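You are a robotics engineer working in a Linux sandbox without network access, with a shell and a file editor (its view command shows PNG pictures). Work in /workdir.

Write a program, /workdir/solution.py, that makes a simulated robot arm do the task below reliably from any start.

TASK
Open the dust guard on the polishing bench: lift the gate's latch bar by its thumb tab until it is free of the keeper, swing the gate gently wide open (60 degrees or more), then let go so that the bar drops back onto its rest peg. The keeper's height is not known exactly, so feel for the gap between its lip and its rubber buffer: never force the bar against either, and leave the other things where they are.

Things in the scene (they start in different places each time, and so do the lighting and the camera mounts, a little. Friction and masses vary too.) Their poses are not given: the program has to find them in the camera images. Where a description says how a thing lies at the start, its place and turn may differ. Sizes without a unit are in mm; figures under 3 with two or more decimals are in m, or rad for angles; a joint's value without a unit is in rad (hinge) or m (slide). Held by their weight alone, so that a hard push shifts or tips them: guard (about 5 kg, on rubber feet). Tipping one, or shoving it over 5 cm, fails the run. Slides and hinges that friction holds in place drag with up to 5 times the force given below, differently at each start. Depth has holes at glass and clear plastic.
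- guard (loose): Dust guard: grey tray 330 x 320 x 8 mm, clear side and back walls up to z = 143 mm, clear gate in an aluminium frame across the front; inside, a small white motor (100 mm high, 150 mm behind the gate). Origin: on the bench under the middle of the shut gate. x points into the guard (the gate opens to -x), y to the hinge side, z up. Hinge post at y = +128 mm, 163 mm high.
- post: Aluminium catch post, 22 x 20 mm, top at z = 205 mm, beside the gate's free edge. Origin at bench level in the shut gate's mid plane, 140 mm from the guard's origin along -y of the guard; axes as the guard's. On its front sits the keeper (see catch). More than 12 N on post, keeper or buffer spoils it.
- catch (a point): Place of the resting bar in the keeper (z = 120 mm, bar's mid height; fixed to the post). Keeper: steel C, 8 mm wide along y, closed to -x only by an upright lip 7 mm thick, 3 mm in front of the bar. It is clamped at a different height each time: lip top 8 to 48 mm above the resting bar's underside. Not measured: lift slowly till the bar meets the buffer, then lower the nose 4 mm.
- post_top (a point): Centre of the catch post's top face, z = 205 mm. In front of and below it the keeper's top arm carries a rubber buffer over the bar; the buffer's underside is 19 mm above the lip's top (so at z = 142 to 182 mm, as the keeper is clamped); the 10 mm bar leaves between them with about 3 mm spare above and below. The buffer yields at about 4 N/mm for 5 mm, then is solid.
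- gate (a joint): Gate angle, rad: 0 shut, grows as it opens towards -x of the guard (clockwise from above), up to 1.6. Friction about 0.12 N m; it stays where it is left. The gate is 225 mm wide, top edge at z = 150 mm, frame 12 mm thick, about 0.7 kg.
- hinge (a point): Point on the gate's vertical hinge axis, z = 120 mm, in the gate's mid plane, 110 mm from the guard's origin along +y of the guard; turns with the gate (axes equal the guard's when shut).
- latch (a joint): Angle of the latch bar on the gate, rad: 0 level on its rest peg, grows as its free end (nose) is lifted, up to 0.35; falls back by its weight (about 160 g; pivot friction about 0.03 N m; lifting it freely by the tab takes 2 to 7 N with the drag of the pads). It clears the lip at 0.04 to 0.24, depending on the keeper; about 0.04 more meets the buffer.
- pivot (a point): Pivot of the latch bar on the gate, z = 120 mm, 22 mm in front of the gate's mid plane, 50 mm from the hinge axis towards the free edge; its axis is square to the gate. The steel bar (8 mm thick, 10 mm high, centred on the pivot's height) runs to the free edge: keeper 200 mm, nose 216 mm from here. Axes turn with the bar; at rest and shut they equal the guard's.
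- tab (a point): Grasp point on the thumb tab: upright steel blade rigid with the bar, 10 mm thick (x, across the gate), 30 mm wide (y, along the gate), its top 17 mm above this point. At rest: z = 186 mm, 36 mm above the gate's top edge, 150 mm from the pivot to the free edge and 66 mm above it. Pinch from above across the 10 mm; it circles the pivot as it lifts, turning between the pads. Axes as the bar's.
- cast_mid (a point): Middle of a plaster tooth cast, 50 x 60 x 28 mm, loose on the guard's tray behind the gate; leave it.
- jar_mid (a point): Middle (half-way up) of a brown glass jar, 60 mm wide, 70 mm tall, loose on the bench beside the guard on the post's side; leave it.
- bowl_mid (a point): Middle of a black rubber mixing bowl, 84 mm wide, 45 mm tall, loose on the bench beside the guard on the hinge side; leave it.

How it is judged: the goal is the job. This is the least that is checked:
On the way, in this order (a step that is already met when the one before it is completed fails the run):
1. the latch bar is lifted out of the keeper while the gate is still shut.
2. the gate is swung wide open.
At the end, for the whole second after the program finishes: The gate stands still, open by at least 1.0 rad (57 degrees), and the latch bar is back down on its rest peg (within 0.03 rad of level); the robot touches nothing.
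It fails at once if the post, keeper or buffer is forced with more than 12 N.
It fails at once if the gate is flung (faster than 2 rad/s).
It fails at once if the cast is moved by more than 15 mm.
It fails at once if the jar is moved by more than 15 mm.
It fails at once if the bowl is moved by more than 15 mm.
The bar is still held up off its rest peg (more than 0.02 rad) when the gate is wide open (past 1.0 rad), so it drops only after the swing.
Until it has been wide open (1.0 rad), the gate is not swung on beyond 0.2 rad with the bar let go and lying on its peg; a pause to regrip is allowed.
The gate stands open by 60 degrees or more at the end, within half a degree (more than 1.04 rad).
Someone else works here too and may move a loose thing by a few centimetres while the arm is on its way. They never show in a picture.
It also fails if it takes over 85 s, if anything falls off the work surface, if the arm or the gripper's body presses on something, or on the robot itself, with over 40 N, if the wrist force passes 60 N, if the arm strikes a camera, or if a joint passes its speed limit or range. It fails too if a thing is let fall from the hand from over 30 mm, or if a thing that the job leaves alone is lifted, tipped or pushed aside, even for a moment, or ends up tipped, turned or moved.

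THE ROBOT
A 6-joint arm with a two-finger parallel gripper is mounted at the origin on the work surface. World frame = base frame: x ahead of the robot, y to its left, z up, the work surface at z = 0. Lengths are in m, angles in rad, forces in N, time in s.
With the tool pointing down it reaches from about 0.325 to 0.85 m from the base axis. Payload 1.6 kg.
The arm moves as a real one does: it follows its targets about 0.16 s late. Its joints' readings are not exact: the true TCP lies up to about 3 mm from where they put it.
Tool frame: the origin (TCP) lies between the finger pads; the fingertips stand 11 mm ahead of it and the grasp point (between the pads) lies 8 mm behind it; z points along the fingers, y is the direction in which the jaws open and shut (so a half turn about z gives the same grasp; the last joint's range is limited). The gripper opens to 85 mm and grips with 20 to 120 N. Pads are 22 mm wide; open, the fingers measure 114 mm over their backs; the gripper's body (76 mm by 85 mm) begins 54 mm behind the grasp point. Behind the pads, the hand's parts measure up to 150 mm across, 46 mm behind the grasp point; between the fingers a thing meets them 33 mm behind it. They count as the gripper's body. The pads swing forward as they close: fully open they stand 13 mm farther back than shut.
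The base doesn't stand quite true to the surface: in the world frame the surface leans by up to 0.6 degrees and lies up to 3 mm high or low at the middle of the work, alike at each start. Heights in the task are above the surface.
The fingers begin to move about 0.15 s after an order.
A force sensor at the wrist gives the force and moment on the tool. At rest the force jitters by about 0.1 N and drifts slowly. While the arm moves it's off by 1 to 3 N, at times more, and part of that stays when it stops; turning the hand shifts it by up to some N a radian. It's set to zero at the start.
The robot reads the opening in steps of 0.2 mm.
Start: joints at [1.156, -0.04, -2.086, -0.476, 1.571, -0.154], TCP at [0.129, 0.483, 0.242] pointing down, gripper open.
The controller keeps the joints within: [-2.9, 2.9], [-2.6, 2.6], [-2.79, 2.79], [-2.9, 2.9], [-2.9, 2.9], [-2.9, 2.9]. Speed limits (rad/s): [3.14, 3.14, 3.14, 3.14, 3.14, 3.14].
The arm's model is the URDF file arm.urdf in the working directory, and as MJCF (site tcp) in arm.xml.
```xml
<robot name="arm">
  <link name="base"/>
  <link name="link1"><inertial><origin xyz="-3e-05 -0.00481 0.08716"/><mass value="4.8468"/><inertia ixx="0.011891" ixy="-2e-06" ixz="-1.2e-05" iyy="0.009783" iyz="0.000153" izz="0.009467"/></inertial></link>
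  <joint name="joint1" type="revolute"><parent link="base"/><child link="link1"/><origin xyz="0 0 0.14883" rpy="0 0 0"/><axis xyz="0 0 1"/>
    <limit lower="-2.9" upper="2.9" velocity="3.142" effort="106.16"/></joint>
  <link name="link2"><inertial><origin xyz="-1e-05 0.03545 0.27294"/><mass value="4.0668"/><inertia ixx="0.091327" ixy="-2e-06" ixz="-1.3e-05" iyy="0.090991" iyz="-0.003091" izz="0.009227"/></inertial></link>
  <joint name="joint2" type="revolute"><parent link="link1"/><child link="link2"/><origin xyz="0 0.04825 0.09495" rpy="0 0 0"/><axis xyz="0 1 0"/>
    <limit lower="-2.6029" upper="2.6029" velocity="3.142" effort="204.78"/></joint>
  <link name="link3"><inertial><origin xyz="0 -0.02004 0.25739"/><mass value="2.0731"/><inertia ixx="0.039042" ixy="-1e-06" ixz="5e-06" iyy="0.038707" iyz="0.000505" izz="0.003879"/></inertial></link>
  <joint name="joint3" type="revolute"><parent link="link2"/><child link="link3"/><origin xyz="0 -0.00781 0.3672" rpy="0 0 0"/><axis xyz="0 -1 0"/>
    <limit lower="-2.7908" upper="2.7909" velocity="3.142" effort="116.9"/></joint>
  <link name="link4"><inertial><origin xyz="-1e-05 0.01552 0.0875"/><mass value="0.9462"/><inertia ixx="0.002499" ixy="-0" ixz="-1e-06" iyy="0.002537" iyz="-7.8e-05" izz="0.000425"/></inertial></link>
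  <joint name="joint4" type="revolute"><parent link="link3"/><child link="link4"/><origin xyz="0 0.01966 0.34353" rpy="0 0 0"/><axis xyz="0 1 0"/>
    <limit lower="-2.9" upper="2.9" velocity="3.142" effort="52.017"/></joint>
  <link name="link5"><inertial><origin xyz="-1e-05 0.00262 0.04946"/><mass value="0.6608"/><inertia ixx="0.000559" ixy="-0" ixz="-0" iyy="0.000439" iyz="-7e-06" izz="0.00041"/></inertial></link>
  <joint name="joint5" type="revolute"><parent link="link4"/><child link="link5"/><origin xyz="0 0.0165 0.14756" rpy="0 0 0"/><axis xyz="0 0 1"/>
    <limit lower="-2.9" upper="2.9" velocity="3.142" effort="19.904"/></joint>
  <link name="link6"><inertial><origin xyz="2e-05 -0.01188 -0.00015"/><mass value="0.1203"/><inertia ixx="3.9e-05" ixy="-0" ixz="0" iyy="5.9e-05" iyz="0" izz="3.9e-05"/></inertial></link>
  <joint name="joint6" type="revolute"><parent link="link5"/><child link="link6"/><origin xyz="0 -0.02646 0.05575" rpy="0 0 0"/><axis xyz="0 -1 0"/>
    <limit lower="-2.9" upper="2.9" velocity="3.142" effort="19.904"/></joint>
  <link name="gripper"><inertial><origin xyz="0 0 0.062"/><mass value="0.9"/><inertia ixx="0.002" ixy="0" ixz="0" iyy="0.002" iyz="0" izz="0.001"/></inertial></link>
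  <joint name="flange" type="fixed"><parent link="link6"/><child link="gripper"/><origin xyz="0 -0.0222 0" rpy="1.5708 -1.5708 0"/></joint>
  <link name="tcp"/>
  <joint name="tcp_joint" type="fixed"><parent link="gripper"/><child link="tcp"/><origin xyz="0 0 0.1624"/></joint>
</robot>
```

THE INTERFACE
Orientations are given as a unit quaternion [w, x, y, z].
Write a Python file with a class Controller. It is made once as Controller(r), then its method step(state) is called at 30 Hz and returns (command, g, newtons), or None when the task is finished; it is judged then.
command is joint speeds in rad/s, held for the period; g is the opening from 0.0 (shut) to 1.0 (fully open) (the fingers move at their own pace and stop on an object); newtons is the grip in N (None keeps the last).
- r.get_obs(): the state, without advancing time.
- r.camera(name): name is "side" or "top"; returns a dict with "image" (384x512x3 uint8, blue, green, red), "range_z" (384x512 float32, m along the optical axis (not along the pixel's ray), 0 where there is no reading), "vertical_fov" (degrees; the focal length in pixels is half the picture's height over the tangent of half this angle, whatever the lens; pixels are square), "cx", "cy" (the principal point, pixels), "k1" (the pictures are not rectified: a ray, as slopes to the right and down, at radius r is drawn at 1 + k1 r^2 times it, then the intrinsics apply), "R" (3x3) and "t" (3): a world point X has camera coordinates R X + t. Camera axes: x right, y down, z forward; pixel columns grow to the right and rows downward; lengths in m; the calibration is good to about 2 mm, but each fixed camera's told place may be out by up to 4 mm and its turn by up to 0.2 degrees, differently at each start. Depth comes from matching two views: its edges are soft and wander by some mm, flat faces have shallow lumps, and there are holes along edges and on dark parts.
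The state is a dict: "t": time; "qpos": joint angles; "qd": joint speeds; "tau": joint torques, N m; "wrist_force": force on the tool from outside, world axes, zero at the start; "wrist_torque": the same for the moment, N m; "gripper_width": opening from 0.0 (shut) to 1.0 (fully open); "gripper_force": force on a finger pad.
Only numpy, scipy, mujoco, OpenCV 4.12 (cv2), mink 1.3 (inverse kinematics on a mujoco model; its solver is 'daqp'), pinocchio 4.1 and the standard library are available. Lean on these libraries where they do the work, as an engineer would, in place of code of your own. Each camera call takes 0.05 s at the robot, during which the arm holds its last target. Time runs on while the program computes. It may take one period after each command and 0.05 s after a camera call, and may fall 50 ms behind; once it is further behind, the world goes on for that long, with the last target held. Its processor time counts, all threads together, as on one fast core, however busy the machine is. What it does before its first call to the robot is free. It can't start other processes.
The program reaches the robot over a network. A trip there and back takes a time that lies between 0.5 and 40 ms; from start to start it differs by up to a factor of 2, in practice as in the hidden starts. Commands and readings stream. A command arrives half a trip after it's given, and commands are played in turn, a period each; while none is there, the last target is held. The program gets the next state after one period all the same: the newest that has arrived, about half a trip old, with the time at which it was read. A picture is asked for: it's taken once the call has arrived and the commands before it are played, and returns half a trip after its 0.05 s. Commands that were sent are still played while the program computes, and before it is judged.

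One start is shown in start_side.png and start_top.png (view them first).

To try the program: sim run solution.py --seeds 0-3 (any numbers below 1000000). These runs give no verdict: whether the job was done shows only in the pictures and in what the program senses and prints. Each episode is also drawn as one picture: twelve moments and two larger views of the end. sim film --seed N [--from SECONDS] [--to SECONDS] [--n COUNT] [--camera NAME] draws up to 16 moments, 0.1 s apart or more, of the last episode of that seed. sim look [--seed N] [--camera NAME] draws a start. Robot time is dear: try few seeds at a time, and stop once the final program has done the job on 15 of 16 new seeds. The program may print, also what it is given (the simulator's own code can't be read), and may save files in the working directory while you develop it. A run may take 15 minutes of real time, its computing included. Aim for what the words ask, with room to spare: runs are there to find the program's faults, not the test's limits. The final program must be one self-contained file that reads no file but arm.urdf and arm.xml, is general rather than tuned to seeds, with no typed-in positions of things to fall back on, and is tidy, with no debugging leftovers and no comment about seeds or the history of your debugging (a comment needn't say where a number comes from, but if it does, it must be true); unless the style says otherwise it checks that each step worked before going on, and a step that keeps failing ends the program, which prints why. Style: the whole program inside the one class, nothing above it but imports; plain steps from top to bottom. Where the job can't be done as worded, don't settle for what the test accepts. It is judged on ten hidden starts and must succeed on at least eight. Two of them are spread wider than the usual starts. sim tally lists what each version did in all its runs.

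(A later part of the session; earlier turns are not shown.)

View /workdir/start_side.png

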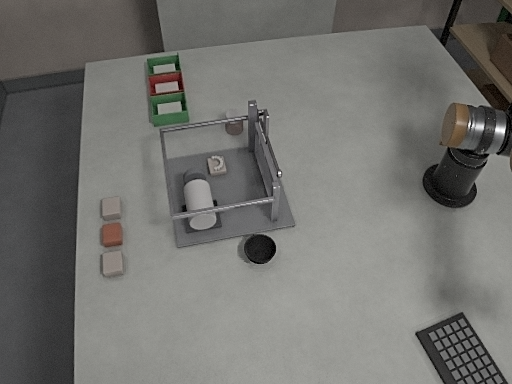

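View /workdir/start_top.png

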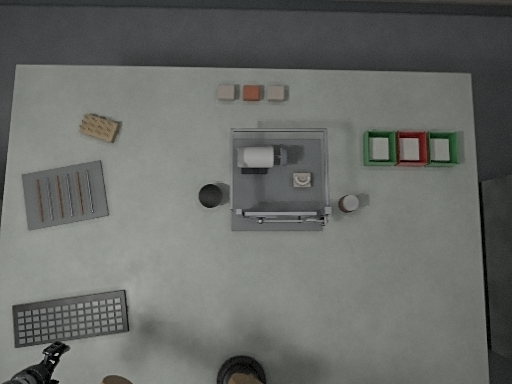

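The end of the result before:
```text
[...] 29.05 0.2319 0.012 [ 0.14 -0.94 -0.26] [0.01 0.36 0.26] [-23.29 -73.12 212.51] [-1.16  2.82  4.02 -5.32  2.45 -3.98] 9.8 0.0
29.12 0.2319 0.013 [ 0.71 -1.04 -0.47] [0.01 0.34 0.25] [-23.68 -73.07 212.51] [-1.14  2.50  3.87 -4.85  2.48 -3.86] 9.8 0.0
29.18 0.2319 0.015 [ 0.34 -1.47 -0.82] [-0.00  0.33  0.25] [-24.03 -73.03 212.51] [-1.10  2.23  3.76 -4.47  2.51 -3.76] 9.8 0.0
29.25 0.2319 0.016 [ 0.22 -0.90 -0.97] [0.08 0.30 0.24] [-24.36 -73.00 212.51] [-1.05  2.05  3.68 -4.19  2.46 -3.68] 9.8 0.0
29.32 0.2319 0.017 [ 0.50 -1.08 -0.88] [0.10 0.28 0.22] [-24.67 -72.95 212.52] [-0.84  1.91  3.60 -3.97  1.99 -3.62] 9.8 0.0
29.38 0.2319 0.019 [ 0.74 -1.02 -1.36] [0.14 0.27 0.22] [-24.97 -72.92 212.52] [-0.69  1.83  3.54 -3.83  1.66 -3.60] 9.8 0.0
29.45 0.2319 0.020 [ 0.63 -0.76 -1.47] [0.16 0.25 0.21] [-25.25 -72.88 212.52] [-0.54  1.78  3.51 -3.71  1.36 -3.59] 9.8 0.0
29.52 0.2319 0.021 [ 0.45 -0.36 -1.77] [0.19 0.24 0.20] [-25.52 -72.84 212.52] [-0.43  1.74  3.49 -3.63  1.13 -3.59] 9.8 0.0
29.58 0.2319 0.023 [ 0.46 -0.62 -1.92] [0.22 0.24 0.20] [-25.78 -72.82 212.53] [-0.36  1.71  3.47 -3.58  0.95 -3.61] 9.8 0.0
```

```bash
cd /workdir; cat > solution.py <<'E'
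import cv2
import mink
import mujoco
import numpy as np
from scipy.optimize import least_squares
from scipy.spatial.transform import Rotation


class Controller:
    """Opens the dust guard: find it, pinch the tab, feel for the gap, swing, let go.

    The steps are generators that yield one command per period; job() lists them in order.
    Units are m, rad, N and s. Points of the guard are given in the guard's own frame.
    """

    DT = 1 / 30
    STROKE = 0.085
    GRIP = 20.0
    TCP_AHEAD = 0.008       # of the grasp point
    TRIES = 3

    HINGE = np.array([0.0, 0.110, 0.120])
    PIVOT = np.array([-0.022, 0.060, 0.120])
    TAB = np.array([-0.022, -0.090, 0.186])
    TAB_THICKNESS = 0.010
    KEEPER_ARM = 0.200
    NOSE_ARM = 0.216
    # Mid lines of the guard's top faces, as x0, y0, x1, y1, z.
    RIDGES = np.array([
        [0.000, 0.105, 0.000, -0.110, 0.150],     # gate
        [-0.022, -0.080, -0.022, -0.100, 0.203],  # tab
        [0.010, -0.140, 0.000, -0.140, 0.205],    # catch post
        [0.005, 0.131, 0.005, 0.125, 0.163],      # hinge post
        [0.015, 0.151, 0.269, 0.151, 0.143],      # side wall
        [0.015, -0.151, 0.269, -0.151, 0.143],    # side wall
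        [0.269, 0.151, 0.269, -0.151, 0.143],     # back wall
    ])

    HOVER = 0.065           # above the grasp; the fingertips then clear the catch post
    APPROACH_GAP = 0.044    # between the pads, on the way down and up
    PAST_KEEPER = 0.09      # gate angle at which the bar has left the keeper behind
    OPEN_ANGLE = 1.22
    DROP_ANGLE = 0.07       # latch angle from which the bar is let fall

    class Failed(Exception):
        """A step did not work and the job cannot go on."""

    def __init__(self, r):
        cv2.setNumThreads(1)
        self.r = r
        model = mujoco.MjModel.from_xml_path("arm.xml")
        self.target = mink.Configuration(model)
        self.measured = mink.Configuration(model)
        self.task = mink.FrameTask("tcp", "site", position_cost=1.0, orientation_cost=0.3)
        self.limits = [mink.ConfigurationLimit(model)]
        self.state = None
        self.forces = []            # every wrist force read so far
        self.zero = np.zeros(3)     # wrist force with the hand free
        self.benches = {}           # the bench's plane as each camera sees it
        self.guard = None           # the guard's pose in the world
        self.pose = None            # the commanded TCP pose
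        self.gap = self.STROKE      # the commanded opening
        self.gate = 0.0             # the commanded gate angle
        self.latch = 0.0            # the commanded latch angle
        self.offset = np.zeros(3)   # of the hand from the tab's expected place, in the gate's axes
        self.steps = self.job()

    def step(self, state):
        self.state = state
        self.forces.append(np.array(state["wrist_force"]))
        try:
            return next(self.steps, None)
        except self.Failed as why:
            print(f"Stopped at {state['t']:.1f} s: {why}.")
            return None

    # ------------------------------------------------------------------ the job

    def job(self):
        self.target.update(np.array(self.state["qpos"]))
        self.pose = self.tcp()
        self.find_guard()
        yield from self.attempt(self.take_tab, "could not take hold of the tab")
        yield from self.attempt(self.leave_keeper, "the bar does not come out of the keeper")
        yield from self.swing_open()
        yield from self.let_go()
        self.check_result()

    def attempt(self, action, complaint):
        """Repeats an action until it reports success, a few times at most."""
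        for _ in range(self.TRIES):
            if (yield from action()):
                return
        raise self.Failed(complaint)

    def take_tab(self):
        yield from self.attempt(self.hover, "the guard does not stay in place")
        if (yield from self.straddle()) and (yield from self.centre()) and (yield from self.pinch()):
            return True
        yield from self.withdraw(self.HOVER)
        return False

    def hover(self):
        """Goes above the tab and looks again, as the guard may have been moved meanwhile."""
        self.gap = self.APPROACH_GAP
        self.offset[:] = 0
        yield from self.move(self.hand(up=self.HOVER), 0.25)
        yield from self.wait(0.4)
        return self.find_guard() < 0.005

    def straddle(self):
        """Comes down with a finger on either side of the tab."""
        yield from self.move(self.hand(up=self.HOVER - 0.015), 0.05)
        yield from self.tare()
        for up in np.linspace(self.HOVER - 0.015, 0, 100):
            if np.linalg.norm(self.force()) > 5.0:
                print("The fingers met something on the way down.")
                return False
            yield self.command(self.hand(up))
        yield from self.wait(0.3)
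        guard = self.guard
        if self.find_guard() > 0.006:
            print("The guard was moved during the descent.")
            return False
        self.guard = guard
        return True

    def centre(self):
        """Touches the tab's front face, towards the gate's stop, and centres the jaws on it."""
        yield from self.tare()
        start = self.tcp()[:3, 3]
        while self.force()[0] > -2.0:
            if self.offset[0] > 0.032:
                print("The finger did not meet the tab.")
                return False
            self.offset[0] += 0.003 * self.DT
            yield self.command(self.hand())
        travel = (self.tcp()[:3, 3] - start) @ self.guard[:3, 0]
        shift = travel - (self.opening() - self.TAB_THICKNESS) / 2
        self.guard[:3, 3] += shift * self.guard[:3, 0]
        # Holding the gate a little off its stop keeps the bar midway between stop and lip.
        self.offset[0] = -0.0014
        yield from self.move(self.hand(), 0.03)
        return True

    def pinch(self):
        yield from self.tare()
        while self.gap > 0.004:
            self.gap -= (0.04 if self.gap > 0.018 else 0.008) * self.DT
            yield self.hold()
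        self.gap = 0.0
        for _ in range(12):
            yield self.hold()
        return self.holding()

    def leave_keeper(self):
        """Finds the gap and draws the bar out through it; shuts the gate again if the lip is met."""
        yield from self.lift_to_buffer()
        # The command has run on past the first touch by the arm's lag and the buffer's give.
        overrun = 0.008
        yield from self.lower_bar(self.latch - overrun - 0.004 / self.NOSE_ARM, 0.06)
        pull = self.force(8)[0]
        while self.gate < self.PAST_KEEPER:
            if self.force()[0] > min(pull, 1.5) + 5.5:
                print("The bar met the lip.")
                while self.gate > 0:
                    self.gate = max(0.0, self.gate - 0.04 * self.DT)
                    yield self.hold()
                return False
            self.gate += (0.01 if self.gate < 0.025 else 0.03) * self.DT
            yield self.hold(swinging=True)
        return True

    def lift_to_buffer(self):
        """Lifts slowly, the hand turning with the bar, until the load rises above that of free lifting."""
        loads = []
        while True:
            loads.append(np.cross(self.lever(), self.force(3))[0] / self.KEEPER_ARM)
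            settled = self.latch > 0.055 and len(loads) > 20
            if settled and loads[-1] > np.median(loads[-45:-10]) + 2.0:
                return
            if loads[-1] > 9.0:
                if settled:
                    return
                raise self.Failed("the bar is stuck")
            if self.latch > 0.33:
                raise self.Failed("the bar never met the buffer")
            if not self.holding():
                raise self.Failed("the tab slipped out during the lift")
            self.latch += 0.02 * self.DT
            yield self.hold()

    def lower_bar(self, angle, rate):
        while self.latch > angle:
            self.latch = max(angle, self.latch - rate * self.DT)
            yield self.hold()
        for _ in range(24):
            yield self.hold()

    def swing_open(self):
        rate, acceleration = 0.03, 0.15
        while self.gate < self.OPEN_ANGLE:
            if np.linalg.norm(self.force(4)) > 22.0:
                raise self.Failed("the gate is blocked")
            if not self.holding():
                raise self.Failed("the tab slipped out during the swing")
            braking = 0.01 + np.sqrt(2 * acceleration * (self.OPEN_ANGLE - self.gate))
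            rate = min(0.18, rate + acceleration * self.DT, braking)
            self.gate += rate * self.DT
            yield self.hold(swinging=True)
        for _ in range(12):
            yield self.hold(swinging=True)

    def let_go(self):
        """Brings the bar near its peg, so that it drops only a little, and releases it."""
        yield from self.lower_bar(self.DROP_ANGLE, 0.06)
        yield from self.withdraw(0.14)

    def withdraw(self, height):
        while self.gap < self.APPROACH_GAP:
            self.gap += 0.04 * self.DT
            yield self.command(self.pose)
        yield from self.wait(0.4)
        self.latch = 0.0
        yield from self.move(self.hand(up=height), 0.08)
        yield from self.wait(0.4)

    def check_result(self):
        """Measures the gate's angle and the tab's height with the cameras."""
        points = np.vstack([self.high_points(name) for name in ("top", "side")])
        x, y = ((points[:, :2] - self.guard[:2, 3]) @ self.guard[:2, :2] - self.HINGE[:2]).T
        angle, radius, height = np.arctan2(-x, -y), np.hypot(x, y), points[:, 2]
        swept = (angle > 0.3) & (angle < 1.8)
        on_gate = swept & (radius > 0.08) & (radius < 0.21) & (np.abs(height - 0.150) < 0.008)
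        on_tab = swept & (np.abs(radius - 0.2) < 0.025) & (height > 0.18)
        if on_gate.sum() < 20 or on_tab.sum() < 3:
            raise self.Failed("the open gate and its tab are not to be seen")
        gate, top = np.median(angle[on_gate]), np.percentile(height[on_tab], 90)
        if gate < np.radians(60):
            raise self.Failed(f"the gate is open by only {np.degrees(gate):.0f} degrees")
        if top > 0.208:
            raise self.Failed(f"the bar has not dropped: the tab's top is at {top * 1000:.0f} mm")
        print(f"Done: gate open by {np.degrees(gate):.0f} degrees, tab's top back at {top * 1000:.0f} mm.")

    # ------------------------------------------------------------------ feeling

    def tcp(self):
        self.measured.update(np.array(self.state["qpos"]))
        return self.measured.get_transform_frame_to_world("tcp", "site").as_matrix()

    def opening(self):
        return self.state["gripper_width"] * self.STROKE

    def holding(self):
        return abs(self.opening() - self.TAB_THICKNESS) < 0.004 and self.state["gripper_force"] > 5.0

    def tare(self):
        yield from self.wait(0.5)
        self.zero = np.mean(self.forces[-5:], axis=0)

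    def force(self, samples=2):
        """The mean of the latest forces on the hand, in the gate's axes."""
        axes = self.guard[:3, :3] @ self.rotation(0, 0, -self.gate)
        return axes.T @ (np.mean(self.forces[-samples:], axis=0) - self.zero)

    # ------------------------------------------------------------------ moving

    @staticmethod
    def rotation(x, y, z):
        return Rotation.from_rotvec([x, y, z]).as_matrix()

    def lever(self):
        """From the bar's pivot to the grasp point, in the gate's axes."""
        return self.rotation(-self.latch, 0, 0) @ (self.TAB - self.PIVOT)

    def hand(self, up=0.0):
        """The TCP pose that holds the tab at the commanded gate and latch angles."""
        swing, lift = self.rotation(0, 0, -self.gate), self.rotation(-self.latch, 0, 0)
        on_gate = self.PIVOT + self.lever() - self.TCP_AHEAD * lift[:, 2] + self.offset + [0, 0, up]
        pose = np.eye(4)
        pose[:3, :3] = swing @ lift @ np.array([[0, 1, 0], [1, 0, 0], [0, 0, -1]])
        pose[:3, 3] = self.HINGE + swing @ (on_gate - self.HINGE)
        return self.guard @ pose

    def hold(self, swinging=False):
        """One period on the tab, giving way in the directions in which the hand is not driving it."""
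        force = self.force()
        if swinging:
            give = np.array([0.0, force[1], 0.0])
        else:
            radial = self.lever() / np.linalg.norm(self.lever())
            give = radial * (radial @ force)
            if self.gate < self.PAST_KEEPER:
                give[0] = force[0] - np.clip(force[0], -2.5, 2.5)
        self.offset += 0.00025 * self.DT * give
        return self.command(self.hand())

    def command(self, pose):
        """The command that takes the arm's target to pose in one period."""
        self.pose = pose
        self.task.set_target(mink.SE3.from_matrix(pose))
        speeds = mink.solve_ik(self.target, [self.task], self.DT, "daqp", 1e-6, limits=self.limits)
        speeds /= max(1.0, np.abs(speeds).max() / 2.0)
        self.target.integrate_inplace(speeds, self.DT)
        return speeds, self.gap / self.STROKE, self.GRIP

    def wait(self, seconds):
        for _ in range(round(seconds / self.DT)):
            yield self.command(self.pose)

    def move(self, goal, mean_speed):
        """A straight move with a soft start and end."""
        start = self.pose
        turn = Rotation.from_matrix(goal[:3, :3] @ start[:3, :3].T).as_rotvec()
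        shift = goal[:3, 3] - start[:3, 3]
        seconds = max(0.4, np.linalg.norm(shift) / mean_speed, np.linalg.norm(turn) / 0.8)
        for phase in np.linspace(0, np.pi, round(seconds / self.DT) + 1)[1:]:
            share = (1 - np.cos(phase)) / 2
            pose = np.eye(4)
            pose[:3, :3] = self.rotation(*(share * turn)) @ start[:3, :3]
            pose[:3, 3] = start[:3, 3] + share * shift
            yield self.command(pose)

    # ------------------------------------------------------------------ seeing

    def find_guard(self):
        """Sets the guard's pose from both cameras; returns how far the tab is from where it was."""
        for _ in range(self.TRIES):
            views = [self.high_points(name) for name in ("top", "side")]
            rough = self.search(np.vstack(views))
            places = [place for place in (self.refine(view, rough) for view in views) if place is not None]
            if places and (np.ptp(places, axis=0) < [0.02, 0.02, 0.05]).all():
                break
        else:
            raise self.Failed("the guard is not to be seen")
        x, y, turn = np.mean(places, axis=0)
        a, b, c = np.mean(list(self.benches.values()), axis=0)
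        before, self.guard = self.guard, np.eye(4)
        self.guard[:3, :3] = self.rotation(b, -a, 0) @ self.rotation(0, 0, turn)
        # The fit is made at the height of the ridges; the origin lies below, square to the bench.
        self.guard[:3, 3] = [x + 0.15 * a, y + 0.15 * b, a * x + b * y + c]
        return np.inf if before is None else np.linalg.norm((self.guard - before) @ np.r_[self.TAB, 1])

    def high_points(self, name):
        """One camera's points at the height of the guard's top, as x, y, height above the bench."""
        shots = [self.r.camera(name) for _ in range(3)]
        cam = shots[0]
        depths = np.array([shot["range_z"] for shot in shots])
        depth = depths.sum(0) / np.maximum((depths > 0).sum(0), 1)
        rows, cols = np.indices(depth.shape)
        focal = depth.shape[0] / 2 / np.tan(np.radians(cam["vertical_fov"]) / 2)
        drawn = np.dstack([cols - cam["cx"], rows - cam["cy"]]) / focal
        slopes = drawn
        for _ in range(4):
            slopes = drawn / (1 + cam["k1"] * (slopes ** 2).sum(-1, keepdims=True))
        cloud = (np.dstack([slopes * depth[..., None], depth]) - cam["t"]) @ cam["R"]
        seen = depth > 0
        if name not in self.benches:
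            self.benches[name] = self.fit_bench(cloud[seen][::7])
        bench = self.benches[name]
        cloud[..., 2] -= cloud[..., :2] @ bench[:2] + bench[2]
        # The arm and its blurred outline are left out.
        arm = (cloud[..., 2] > 0.225) | (np.linalg.norm(cloud - self.tcp()[:3, 3], axis=-1) < 0.04)
        arm = cv2.dilate((arm & seen).astype(np.uint8), np.ones((7, 7), np.uint8)) > 0
        return cloud[seen & ~arm & (cloud[..., 2] > 0.13)]

    @staticmethod
    def fit_bench(points):
        """The bench in front of the robot, as a, b, c of z = a x + b y + c."""
        points = points[(np.hypot(points[:, 0], points[:, 1]) < 0.95) & (points[:, 0] > 0.2)]
        terms = np.c_[points[:, :2], np.ones(len(points))]
        plane = np.zeros(3)
        for band in (0.02, 0.01, 0.005, 0.004, 0.004):
            flat = np.abs(terms @ plane - points[:, 2]) < band
            plane = np.linalg.lstsq(terms[flat], points[flat, 2], rcond=None)[0]
        return plane

    def search(self, points):
        """Rough x, y and turn of the guard, by matching plan views in two layers, low and tall."""
        cell, half, tall = 0.01, 33, 0.185
        corner = np.array([-0.15, -0.95])
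        plan = np.zeros((2, 145, 190), np.float32)
        cells = np.round((points[:, :2] - corner) / cell).astype(int)
        inside = ((cells >= 0) & (cells < plan.shape[1:])).all(1)
        plan[(points[inside, 2] > tall).astype(int), cells[inside, 0], cells[inside, 1]] = 1
        plan = cv2.GaussianBlur(np.dstack(plan), (0, 0), 1.0)
        if self.guard is None:
            turns = np.radians(np.arange(-90, 91, 4))
        else:
            turns = np.arctan2(self.guard[1, 0], self.guard[0, 0]) + np.radians(np.arange(-24, 25, 4))
        matches = []
        for turn in turns:
            outline = np.zeros((2, 2 * half + 1, 2 * half + 1), np.float32)
            for ridge in self.RIDGES:
                ends = ridge[:4].reshape(2, 2) @ self.rotation(0, 0, turn)[:2, :2].T / cell + half
                start, end = np.round(ends[:, ::-1]).astype(int).tolist()
                layer = int(ridge[4] > tall)
                cv2.line(outline[layer], start, end, (1.0, 4.0)[layer])
            scores = cv2.matchTemplate(plan, np.dstack(outline), cv2.TM_CCORR)
            _, score, _, (col, row) = cv2.minMaxLoc(scores)
            matches.append((score, *(corner + (np.array([row, col]) + half) * cell), turn))
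        return np.array(max(matches)[1:])

    def refine(self, points, place):
        """Fits the ridges to the points, from place (x, y, turn); None if too few points lie on them."""
        for reach in (0.025, 0.015, 0.012):
            distance = np.linalg.norm(self.misses(points, place), axis=-1)
            distance[np.abs(points[:, 2:] - self.RIDGES[:, 4]) > 0.010] = np.inf
            near = distance.min(1) < reach
            used, ridge = points[near], distance.argmin(1)[near]
            if len(used) < 150:
                return None
            place = least_squares(lambda p: self.misses(used, p)[np.arange(len(used)), ridge].ravel(),
                                  place, loss="soft_l1", f_scale=0.004, ftol=1e-4).x
        return place

    def misses(self, points, place):
        """Level offsets of every point from every ridge, with the guard at place (x, y, turn)."""
        local = (points[:, :2] - place[:2]) @ self.rotation(0, 0, place[2])[:2, :2]
        along = self.RIDGES[:, 2:4] - self.RIDGES[:, :2]
        from_start = local[:, None] - self.RIDGES[:, :2]
        share = np.clip((from_start * along).sum(-1) / (along ** 2).sum(-1), 0, 1)
        return from_start - share[..., None] * along
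E
cat > dev/mk.sh <<'E'
cp solution.py dev/logged.py
cat >> dev/logged.py <<'F'

import pickle, time
_Base = Controller
class Controller(_Base):
    def __init__(s, r):
        super().__init__(r); s.log=[]; s.name='/workdir/dev/log_%d.pkl'%time.time_ns(); s.views=[]
    def high_points(s,n):
        p=super().high_points(n); s.views.append(p); return p
    def refine(s,p,q):
        o=super().refine(p,q); print('   fit %.1f'%s.state['t'], None if o is None else np.round(o*1000,1), end=''); return o
    def find_guard(s):
        o=super().find_guard(); print(' moved %.1f'%(o*1000)); return o
    def step(s, st):
        out = super().step(st)
        g=s.steps; names=[]
        while g is not None and g.gi_frame is not None: names.append(g.gi_code.co_name); g=g.gi_yieldfrom
        s.log.append(dict(st=st, names=names, gate=s.gate, latch=s.latch, off=s.offset.copy(), guard=np.array(s.guard), pose=s.pose, tcp=s.tcp(), q=s.target.q.copy(), gap=s.gap, f=s.force(), lever=s.lever()))
        if out is None:
            for n in('straddle','centre','pinch','lift_to_buffer','lower_bar','leave_keeper','swing_open','let_go'):
                L=[l for l in s.log if n in l['names'] and (n!='leave_keeper' or l['names'][-1]==n) and (n!='lower_bar' or 'leave_keeper' in l['names'])]
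                if L:
                    F=np.array([l['f'] for l in L]); M=[np.cross(l['lever'],l['f'])[0]/.2 for l in L]
                    print('  %-14s t%.1f lat %.3f'%(n,L[-1]['st']['t'],L[-1]['latch']),'min',F.min(0).round(1),'max',F.max(0).round(1),'load %.1f %.1f %.1f'%(min(M),np.median(M),max(M)),'off',(L[-1]['off']*1000).round(1))
            pickle.dump((s.log,s.views), open(s.name,'wb')); print(s.name)
        return out
F
E
rm dev/log_*; sh dev/mk.sh; sim run dev/logged.py --seeds 1-4; python3 dev/plot.py dev/log_*
```

View /workdir/dev/plot.png

```text
seed 1: ran (38.7 s, 1.15 s of it while the program computed)
  peaks (forces smoothed over 0.04 s; joint_speed as a share of its limit): {'wrist_N': 7.18, 'joint_speed': 0.3}
  printed:
       fit 0.0 [ 663.5   80.4 -117.4]   fit 0.0 [ 666.4   79.  -120.2] moved inf
       fit 4.3 [ 663.4   79.7 -112.5]   fit 4.3 [ 666.2   78.9 -118.4] moved 0.5
       fit 9.4 [ 663.7   79.7 -113.7]   fit 9.4 [ 666.3   79.5 -121.2] moved 0.3
    The bar met the lip.
    The bar met the lip.
    The bar met the lip.
    Stopped at 37.4 s: the bar does not come out of the keeper.
      straddle       t9.4 lat 0.000 min [-0.4 -0.5 -0.8] max [0.7 1.3 1. ] load -0.8 0.0 0.4 off [0. 0. 0.]
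      centre         t16.5 lat 0.000 min [-4.9 -0.6 -0.6] max [0.4 0.8 2.3] load -1.6 0.1 0.7 off [-1.4  0.   0. ]
      pinch          t19.7 lat 0.000 min [-0.4 -0.3 -1.5] max [2.2 0.2 0.2] load -0.1 0.0 1.1 off [-1.4  0.  -0. ]
      lift_to_buffer t35.1 lat 0.121 min [-3.1 -2.1 -3.5] max [2.8 0.8 1.6] load -0.7 0.6 3.2 off [-1.5 -0.6 -0.2]
      lower_bar      t36.4 lat 0.094 min [-3.4 -2.2 -6.1] max [4.3 1.8 0.1] load 0.5 2.4 4.4 off [-1.5  0.  -0.5]
      leave_keeper   t37.4 lat 0.094 min [-3.4 -3.5 -0.9] max [3.  0.4 3.2] load -1.3 0.0 0.7 off [-1.5  0.  -0.5]
    /workdir/dev/log_1799215869578823256.pkl
seed 2: ran (59.85 s, 1.39 s of it while the program computed)
  peaks (forces smoothed over 0.04 s; joint_speed as a share of its limit): {'wrist_N': 7.32, 'joint_speed': 0.37}
  printed:
       fit 0.0 [609.5 -38.  111.6]   fit 0.0 [613.7 -30.7 113.3] moved inf
       fit 4.5 [610.  -38.9 115.6]   fit 4.5 [614.1 -31.  114.7] moved 0.9
       fit 9.6 [610.1 -38.7 115.1]   fit 9.6 [613.8 -30.8 114. ] moved 0.2
    The bar met the lip.
    Done: gate open by 70 degrees, tab's top back at 198 mm.
      straddle       t9.6 lat 0.000 min [-0.9 -0.6 -0.9] max [0.8 1.2 0.5] load -0.8 0.1 0.8 off [0. 0. 0.]
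      centre         t14.3 lat 0.000 min [-4.8 -0.3 -0.4] max [1.  1.6 2.9] load -2.7 0.0 0.3 off [-1.4  0.   0. ]
      pinch          t17.6 lat 0.000 min [-0.3 -1.1 -1.4] max [2.4 0.6 0.3] load -0.2 -0.1 1.4 off [-1.4 -0.1  0. ]
      lift_to_buffer t37.4 lat 0.272 min [-2.8 -2.7 -4.2] max [4.6 4.1 0.3] load -1.5 1.3 3.7 off [-1.   0.2 -0.6]
      lower_bar      t38.6 lat 0.246 min [-2.7 -2.5 -4.7] max [5.1 0.7 1.1] load -0.5 0.4 4.3 off [-1.   0.1 -0.5]
      leave_keeper   t43.3 lat 0.246 min [-3.  -1.8 -2.1] max [3.7 3.9 1.5] load -1.5 0.4 1.8 off [-1.  -0.1 -0.5]
      swing_open     t50.8 lat 0.246 min [ 1.7 -3.1 -3.1] max [4.2 1.4 0.8] load -0.3 1.0 2.1 off [-1.  -1.3 -0.5]
      let_go         t58.0 lat 0.000 min [-3.4 -2.6 -2.7] max [3.9 1.4 0.9] load -0.3 1.0 2.2 off [-1.  -1.1 -0.7]
    /workdir/dev/log_1799215869743719678.pkl
seed 3: ran (46.07 s, 1.14 s of it while the program computed)
  peaks (forces smoothed over 0.04 s; joint_speed as a share of its limit): {'wrist_N': 5.89, 'joint_speed': 0.38}
  printed:
       fit 0.0 [507.   91.   61.8]   fit 0.0 [507.9 100.1  52.7] moved inf
       fit 3.5 [507.   91.   60.5]   fit 3.5 [507.9 100.1  52.3] moved 0.1
       fit 8.6 [506.8  90.9  60.9]   fit 8.6 [508.1 100.3  51. ] moved 0.1
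    Done: gate open by 71 degrees, tab's top back at 199 mm.
      straddle       t8.6 lat 0.000 min [-0.6 -1.1 -0.6] max [0.6 0.5 0.5] load -0.4 0.1 0.5 off [0. 0. 0.]
      centre         t15.0 lat 0.000 min [-4.8 -0.6 -0.6] max [0.4 1.  3.3] load -2.8 0.1 0.5 off [-1.4  0.   0. ]
      pinch          t18.2 lat 0.000 min [-0.5 -0.6 -1. ] max [2.1 1.5 1.4] load -1.5 -0.0 0.7 off [-1.4  0.2 -0.1]
      lift_to_buffer t25.6 lat 0.148 min [-3.3 -1.8 -3. ] max [2.  1.4 1.6] load -1.7 0.8 2.9 off [-1.6  0.1 -0. ]
      lower_bar      t26.9 lat 0.121 min [-3.4 -2.7 -4.8] max [ 2.4  0.  -0.8] load 0.8 1.7 3.9 off [-1.6  0.2 -0.1]
      leave_keeper   t31.6 lat 0.121 min [-0.4 -2.  -2.9] max [2.8 4.1 1. ] load -0.2 0.6 1.2 off [-1.6  0.4 -0.1]
      swing_open     t39.0 lat 0.121 min [ 0.1 -5.6 -5.4] max [2.7 3.1 2.8] load 0.1 1.2 2.6 off [-1.6 -3.1 -0.1]
      let_go         t44.3 lat 0.000 min [-2.7 -3.3 -5.1] max [1.9 2.6 1.1] load -1.0 0.2 2.7 off [-1.6 -2.9 -0.3]
    /workdir/dev/log_1799215869518792620.pkl
seed 4: ran (56.58 s, 1.2 s of it while the program computed)
  peaks (forces smoothed over 0.04 s; joint_speed as a share of its limit): {'wrist_N': 11.39, 'joint_speed': 0.29}
  printed:
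       fit 0.0 [ 671.5   21.5 -215.5]   fit 0.0 [ 677.7   26.5 -206.2] moved inf
       fit 4.4 [ 671.8   20.4 -210.8]   fit 4.4 [ 677.5   26.3 -205.8] moved 0.7
       fit 9.5 [ 671.7   21.1 -212. ]   fit 9.5 [ 677.8   26.8 -208.5] moved 0.6
    Done: gate open by 70 degrees, tab's top back at 202 mm.
      straddle       t9.5 lat 0.000 min [-0.6 -0.6 -0.6] max [1.  0.7 0.6] load -0.4 -0.0 0.6 off [0. 0. 0.]
      centre         t16.7 lat 0.000 min [-5.8 -1.  -0.6] max [1.2 0.6 3.1] load -2.3 0.0 0.8 off [-1.4  0.   0. ]
      pinch          t20.0 lat 0.000 min [-0.1 -0.3 -0.5] max [0.9 0.3 1.1] load -0.8 -0.0 0.3 off [-1.4 -0.1  0. ]
      lift_to_buffer t34.0 lat 0.281 min [-1.8 -1.6 -2.6] max [3.2 1.4 0.9] load -0.6 0.7 1.9 off [-1.4 -0.3  0.2]
      lower_bar      t35.3 lat 0.254 min [-2.2 -2.2 -4. ] max [4.  0.3 0.4] load -0.4 0.2 2.9 off [-1.3 -0.3  0.2]
      leave_keeper   t39.9 lat 0.254 min [ 0.5 -1.4  0.2] max [1.6 0.8 2.5] load -1.5 -0.5 0.5 off [-1.3 -0.5  0.2]
      swing_open     t47.4 lat 0.254 min [-5.4 -4.8 -6.3] max [1.  4.  4.5] load -1.5 -0.3 2.5 off [-1.3 -4.5  0.2]
      let_go         t54.9 lat 0.000 min [-7.1 -9.1 -6.6] max [-1.2  7.8  6.4] load -1.2 0.4 2.3 off [-1.3 -3.9 -0.2]
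    /workdir/dev/log_1799215869514675191.pkl
seed 1 drawn, picture: /workdir/pics/film_9_1.png
seed 2 drawn, picture: /workdir/pics/film_9_2.png
seed 3 drawn, picture: /workdir/pics/film_9_3.png
seed 4 drawn, picture: /workdir/pics/film_9_4.png
4 run
```

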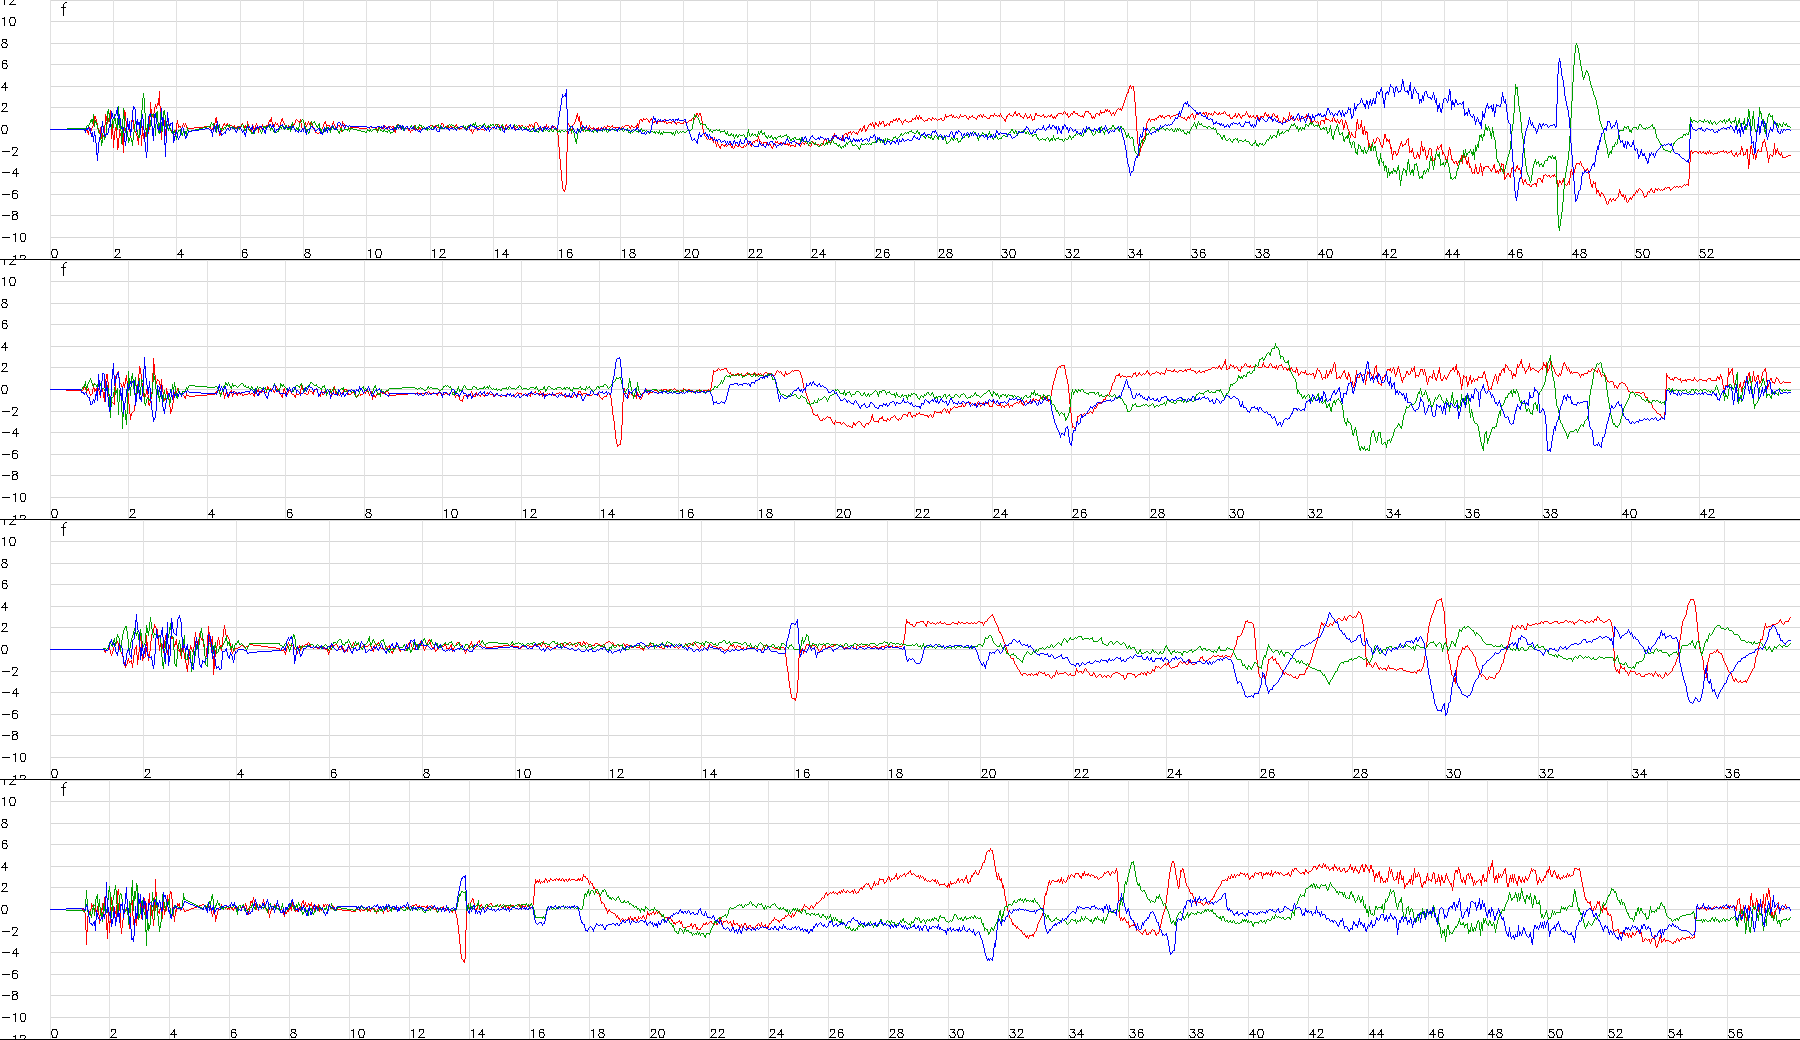

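```bash
cd /workdir; python3 - <<'E'
s=open('solution.py').read()
s=s.replace("        pull = self.force(8)[0]\n","")
s=s.replace("            if self.force()[0] > min(pull, 1.5) + 5.5:\n","            if self.force()[0] > 6.0:  # well above the hinge's drag\n")
open('solution.py','w').write(s)
E
rm dev/log_*; sh dev/mk.sh; cp dev/logged.py dev/gap.py; cat >> dev/gap.py <<'E'

_L = Controller
class Controller(_L):
    PAST_KEEPER=0.04
    def swing_open(s):
        for _ in range(20): yield s.hold(swinging=True)
        l0=s.latch
        def ang():
            p=(np.linalg.inv(s.guard)@s.tcp())[2,3]; return p
        z0=ang()
        for sign in(-1,1):
            for i in range(260):
                load=np.cross(s.lever(),s.force(3))[0]/.2
                if i%10==0: print('(%.1f %.1f)'%((ang()-z0)*1000*.2/-s.lever()[1],load),end=' ')
                if load*sign>3.5: break
                s.latch+=sign*.01*s.DT; yield s.hold()
            print('\nstop',sign,(s.latch-l0)*200,(ang()-z0)*1000*.2/-s.lever()[1])
            while (s.latch-l0)*sign>0: s.latch-=sign*.03*s.DT; yield s.hold()
        raise s.Failed('probe over')
E
sim run dev/gap.py --seeds 1,4 | grep -v -e fit -e 'min \['
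```

```text
seed 1: ran (38.31 s, 0.79 s of it while the program computed)
  peaks (forces smoothed over 0.04 s; joint_speed as a share of its limit): {'wrist_N': 8.56, 'joint_speed': 0.3}
  printed:
    (0.0 -0.0) (-0.1 -0.7) (-0.6 -0.1) (-1.1 0.4) (-2.1 -0.2) (-3.1 -1.0) (-3.9 -1.1) (-4.5 -1.4) (-4.7 -3.0) 
    stop -1 -5.466666666666748 -4.6948239521543815
    (-2.3 0.2) (-0.4 1.9) (0.7 2.0) (1.5 2.3) (2.1 2.3) (2.8 2.3) (3.5 2.4) (4.0 3.6) 
    stop 1 4.799999999999994 4.023080384701519
    Stopped at 37.0 s: probe over.
    /workdir/dev/log_1799216026841335770.pkl
seed 4: ran (46.66 s, 0.89 s of it while the program computed)
  peaks (forces smoothed over 0.04 s; joint_speed as a share of its limit): {'wrist_N': 6.62, 'joint_speed': 0.29}
  printed:
    (0.0 0.3) (-0.1 -0.2) (-0.8 -0.7) (-1.6 -1.0) (-2.0 -0.7) (-2.8 -0.5) (-3.2 -2.4) 
    stop -1 -4.333333333333273 -3.33564231850119
    (-1.7 -0.6) (0.4 0.3) (1.1 0.1) (1.5 -0.1) (2.2 -0.0) (3.1 0.3) (3.8 0.3) (4.1 1.8) (4.7 3.6) 
    stop 1 5.40000000000036 4.688975673886368
    Stopped at 45.4 s: probe over.
    /workdir/dev/log_1799216027506109830.pkl
seed 1 drawn, picture: /workdir/pics/film_11_1.png
seed 4 drawn, picture: /workdir/pics/film_11_4.png
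2 run
```

```bash
cd /workdir; python3 - <<'E'
s=open('solution.py').read()
s=s.replace('''                print("The fingers met something on the way down.")
''','''                print("The fingers met something on the way down.")
                yield self.command(self.hand(up + 0.008))
''')
s=s.replace("top > 0.208","top > 0.206")
open('solution.py','w').write(s)
E
rm dev/log_*; sh dev/mk.sh; cp dev/logged.py dev/moved.py; cat >> dev/moved.py <<'E'

_L = Controller
class Controller(_L):
    looks=0
    def find_guard(s):
        o=super().find_guard(); s.looks+=1
        if s.looks==1: s.guard[:2,3]+=[.03,-.025]
        if s.looks==3: s.guard[:3,3]+=s.guard[:3,1]*.03
        return o
E
sim run dev/moved.py --seeds 5; sim run dev/logged.py --seeds 6-8;  python3 dev/plot.py dev/log_*
```

View /workdir/dev/plot.png

```text
seed 5: ran (57.42 s, 0.98 s of it while the program computed)
  peaks (forces smoothed over 0.04 s; joint_speed as a share of its limit): {'wrist_N': 6.13, 'joint_speed': 0.37}
  printed:
       fit 0.0 [579.8  71.2 266.8]   fit 0.0 [583.9  79.7 266.9] moved inf
       fit 3.9 [580.3  70.4 269.7]   fit 3.9 [584.   79.6 267.5] moved 38.4
       fit 5.0 [580.1  70.5 269. ]   fit 5.0 [583.8  79.9 266. ] moved 0.3
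       fit 10.3 [579.8  71.1 266.3]   fit 10.3 [584.1  80.  266.6] moved 29.6
    The guard was moved during the descent.
       fit 13.3 [580.3  69.8 271.8]   fit 13.3 [584.1  80.  265.5] moved 0.8
       fit 18.3 [580.   70.6 268.8]   fit 18.3 [584.1  80.  265.5] moved 0.5
    Done: gate open by 70 degrees, tab's top back at 198 mm.
      straddle       t18.2 lat 0.000 min [-1.3 -1.6 -0.6] max [0.7 1.1 1.6] load -1.0 -0.0 0.7 off [0. 0. 0.]
      centre         t24.9 lat 0.000 min [-4.9 -0.5 -0.6] max [0.9 0.9 2.8] load -2.4 -0.1 0.4 off [-1.4  0.   0. ]
      pinch          t28.2 lat 0.000 min [-0.1 -0.4 -1.4] max [2.6 1.  0.7] load -0.9 -0.0 1.0 off [-1.4  0.2 -0.1]
      lift_to_buffer t36.7 lat 0.170 min [-3.6 -1.8 -3.4] max [3.5 1.8 0.8] load -1.0 0.8 2.9 off [-1.6  0.6 -0.3]
      lower_bar      t38.0 lat 0.143 min [-1.4 -2.  -4.2] max [4.2 0.1 1. ] load -0.7 -0.1 3.7 off [-1.5  0.6 -0.3]
      leave_keeper   t42.6 lat 0.143 min [-1.6 -1.2 -1.5] max [2.6 1.5 1.1] load -0.7 -0.0 1.0 off [-1.5  0.4 -0.3]
      swing_open     t50.1 lat 0.143 min [ 0.7 -4.8 -2.2] max [2.9 1.1 2.1] load -0.4 0.7 2.3 off [-1.5 -2.1 -0.3]
      let_go         t55.7 lat 0.000 min [-3.7 -3.2 -4.4] max [2.1 2.8 1.6] load -1.9 -0.1 2.4 off [-1.5 -2.3 -0.2]
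    /workdir/dev/log_1799216146516557764.pkl
seed 5 drawn, picture: /workdir/pics/film_12_5.png
1 run
seed 6: ran (43.87 s, 1.0 s of it while the program computed)
  peaks (forces smoothed over 0.04 s; joint_speed as a share of its limit): {'wrist_N': 5.99, 'joint_speed': 0.33}
  printed:
       fit 0.0 [650.9  46.3  52.2]   fit 0.0 [654.6  56.9  46.4] moved inf
       fit 4.1 [651.2  45.6  56.9]   fit 4.1 [654.6  56.8  47.3] moved 0.6
       fit 9.2 [651.3  45.6  55.6]   fit 9.2 [654.7  57.   46.9] moved 0.1
    Done: gate open by 72 degrees, tab's top back at 200 mm.
      straddle       t9.2 lat 0.000 min [-1.1 -0.5 -0.9] max [0.6 0.6 0.5] load -0.5 -0.0 0.7 off [0. 0. 0.]
      centre         t15.9 lat 0.000 min [-5.4 -0.5 -0.6] max [0.4 1.4 3.3] load -2.8 -0.0 0.4 off [-1.4  0.   0. ]
      pinch          t19.1 lat 0.000 min [-0.4 -0.6 -1.2] max [2.3 0.1 0.5] load -0.3 -0.0 1.1 off [-1.4 -0.1  0. ]
      lift_to_buffer t24.2 lat 0.101 min [-1.3 -1.  -3.2] max [2.9 2.6 0.5] load -0.3 0.4 2.7 off [-1.4  0.2 -0.1]
      lower_bar      t25.5 lat 0.075 min [-3.  -1.3 -4.3] max [ 2.5  0.1 -0.5] load 0.4 1.5 3.4 off [-1.4  0.4 -0.2]
      leave_keeper   t30.1 lat 0.075 min [-1.3 -1.1 -0.6] max [3.1 0.2 1. ] load -0.3 0.2 0.6 off [-1.4 -0.3 -0.2]
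      swing_open     t37.6 lat 0.075 min [ 1.9 -5.3 -3.3] max [4.9 4.3 2.1] load -0.3 0.9 2.1 off [-1.4 -1.2 -0.2]
      let_go         t42.1 lat 0.000 min [ 0.9 -3.1 -3.3] max [5.3 2.8 0.9] load -1.1 -0.2 1.8 off [-1.4 -1.3 -0.2]
    /workdir/dev/log_1799216259163514060.pkl
seed 7: ran (56.13 s, 1.15 s of it while the program computed)
  peaks (forces smoothed over 0.04 s; joint_speed as a share of its limit): {'wrist_N': 9.32, 'joint_speed': 0.33}
  printed:
       fit 0.0 [ 5.875e+02  2.000e-01 -1.559e+02]   fit 0.0 [ 590.8    3.2 -145.9] moved inf
       fit 4.1 [ 587.5   -0.  -153.7]   fit 4.1 [ 591.3    3.3 -146.9] moved 0.3
       fit 9.2 [ 587.3   -0.7 -151.4]   fit 9.2 [ 591.1    3.4 -146.7] moved 0.3
    Done: gate open by 69 degrees, tab's top back at 200 mm.
      straddle       t9.2 lat 0.000 min [-0.6 -0.6 -0.7] max [0.7 0.7 1. ] load -0.9 -0.1 0.6 off [0. 0. 0.]
      centre         t16.0 lat 0.000 min [-5.5 -0.8 -0.6] max [1.  0.3 3.5] load -2.7 0.1 0.7 off [-1.4  0.   0. ]
      pinch          t19.3 lat 0.000 min [-0.8 -0.8 -0.8] max [1.6 0.1 0.6] load -0.4 0.0 0.8 off [-1.4 -0.1  0. ]
      lift_to_buffer t33.5 lat 0.285 min [-2.1 -1.7 -2.4] max [4.1 1.7 0.6] load -0.4 0.5 2.1 off [-1.3 -0.4  0.3]
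      lower_bar      t34.8 lat 0.259 min [-2.4 -3.3 -2.7] max [4.1 0.1 0. ] load 0.0 1.4 2.8 off [-1.3 -0.4  0.2]
      leave_keeper   t39.5 lat 0.259 min [-0.9 -0.6 -0.3] max [2.8 0.6 1.7] load -0.8 -0.1 0.3 off [-1.3 -0.5  0.2]
      swing_open     t47.0 lat 0.259 min [ 0.3 -5.1 -7.3] max [2.9 4.8 2.5] load -0.7 0.8 2.7 off [-1.3 -4.3  0.2]
      let_go         t54.5 lat 0.000 min [-2.9 -6.4 -7.6] max [2.8 6.6 2.3] load -0.6 1.4 2.5 off [-1.3 -3.6 -0.2]
    /workdir/dev/log_1799216259173838517.pkl
seed 8: ran (46.59 s, 0.99 s of it while the program computed)
  peaks (forces smoothed over 0.04 s; joint_speed as a share of its limit): {'wrist_N': 10.12, 'joint_speed': 0.31}
  printed:
       fit 0.0 [ 599.6   21.8 -272.1]   fit 0.0 [ 597.8   23.9 -264.7] moved inf
       fit 3.9 [ 599.3   20.9 -268.1]   fit 3.9 [ 597.7   24.  -264. ] moved 0.5
       fit 9.0 [ 598.9   20.4 -263.5]   fit 9.0 [ 597.5   24.4 -265.8] moved 0.2
    Done: gate open by 69 degrees, tab's top back at 201 mm.
      straddle       t9.0 lat 0.000 min [-0.5 -0.6 -0.9] max [0.8 1.  0.8] load -0.9 0.0 0.6 off [0. 0. 0.]
      centre         t15.7 lat 0.000 min [-5.4 -0.6 -0.6] max [0.5 0.5 3.3] load -2.3 0.2 0.6 off [-1.4  0.   0. ]
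      pinch          t19.0 lat 0.000 min [-0.2 -0.7 -0.9] max [1.3 0.2 0.8] load -0.6 -0.0 0.7 off [-1.4 -0.1  0. ]
      lift_to_buffer t26.3 lat 0.146 min [-2.7 -1.4 -3. ] max [2.  1.1 0.3] load -0.2 0.7 2.2 off [-1.4  0.1 -0.1]
      lower_bar      t27.6 lat 0.119 min [-3.2 -1.  -3.4] max [2.7 0.4 0.5] load -0.1 0.9 2.5 off [-1.4  0.3 -0.2]
      leave_keeper   t32.2 lat 0.119 min [-0.3 -0.8 -1.1] max [1.3 0.1 2.3] load -1.4 0.5 0.9 off [-1.4 -0.2 -0.2]
      swing_open     t39.7 lat 0.119 min [-5.2 -8.9 -7.6] max [1.2 6.7 3.6] load -0.3 0.7 2.9 off [-1.4 -4.8 -0.2]
      let_go         t44.9 lat 0.000 min [-7.9 -9.6 -7.1] max [-2.4  6.2  2.7] load -0.8 0.7 2.9 off [-1.4 -4.2 -0.4]
    /workdir/dev/log_1799216259395133693.pkl
seed 6 drawn, picture: /workdir/pics/film_15_6.png
seed 7 drawn, picture: /workdir/pics/film_15_7.png
seed 8 drawn, picture: /workdir/pics/film_15_8.png
3 run
```

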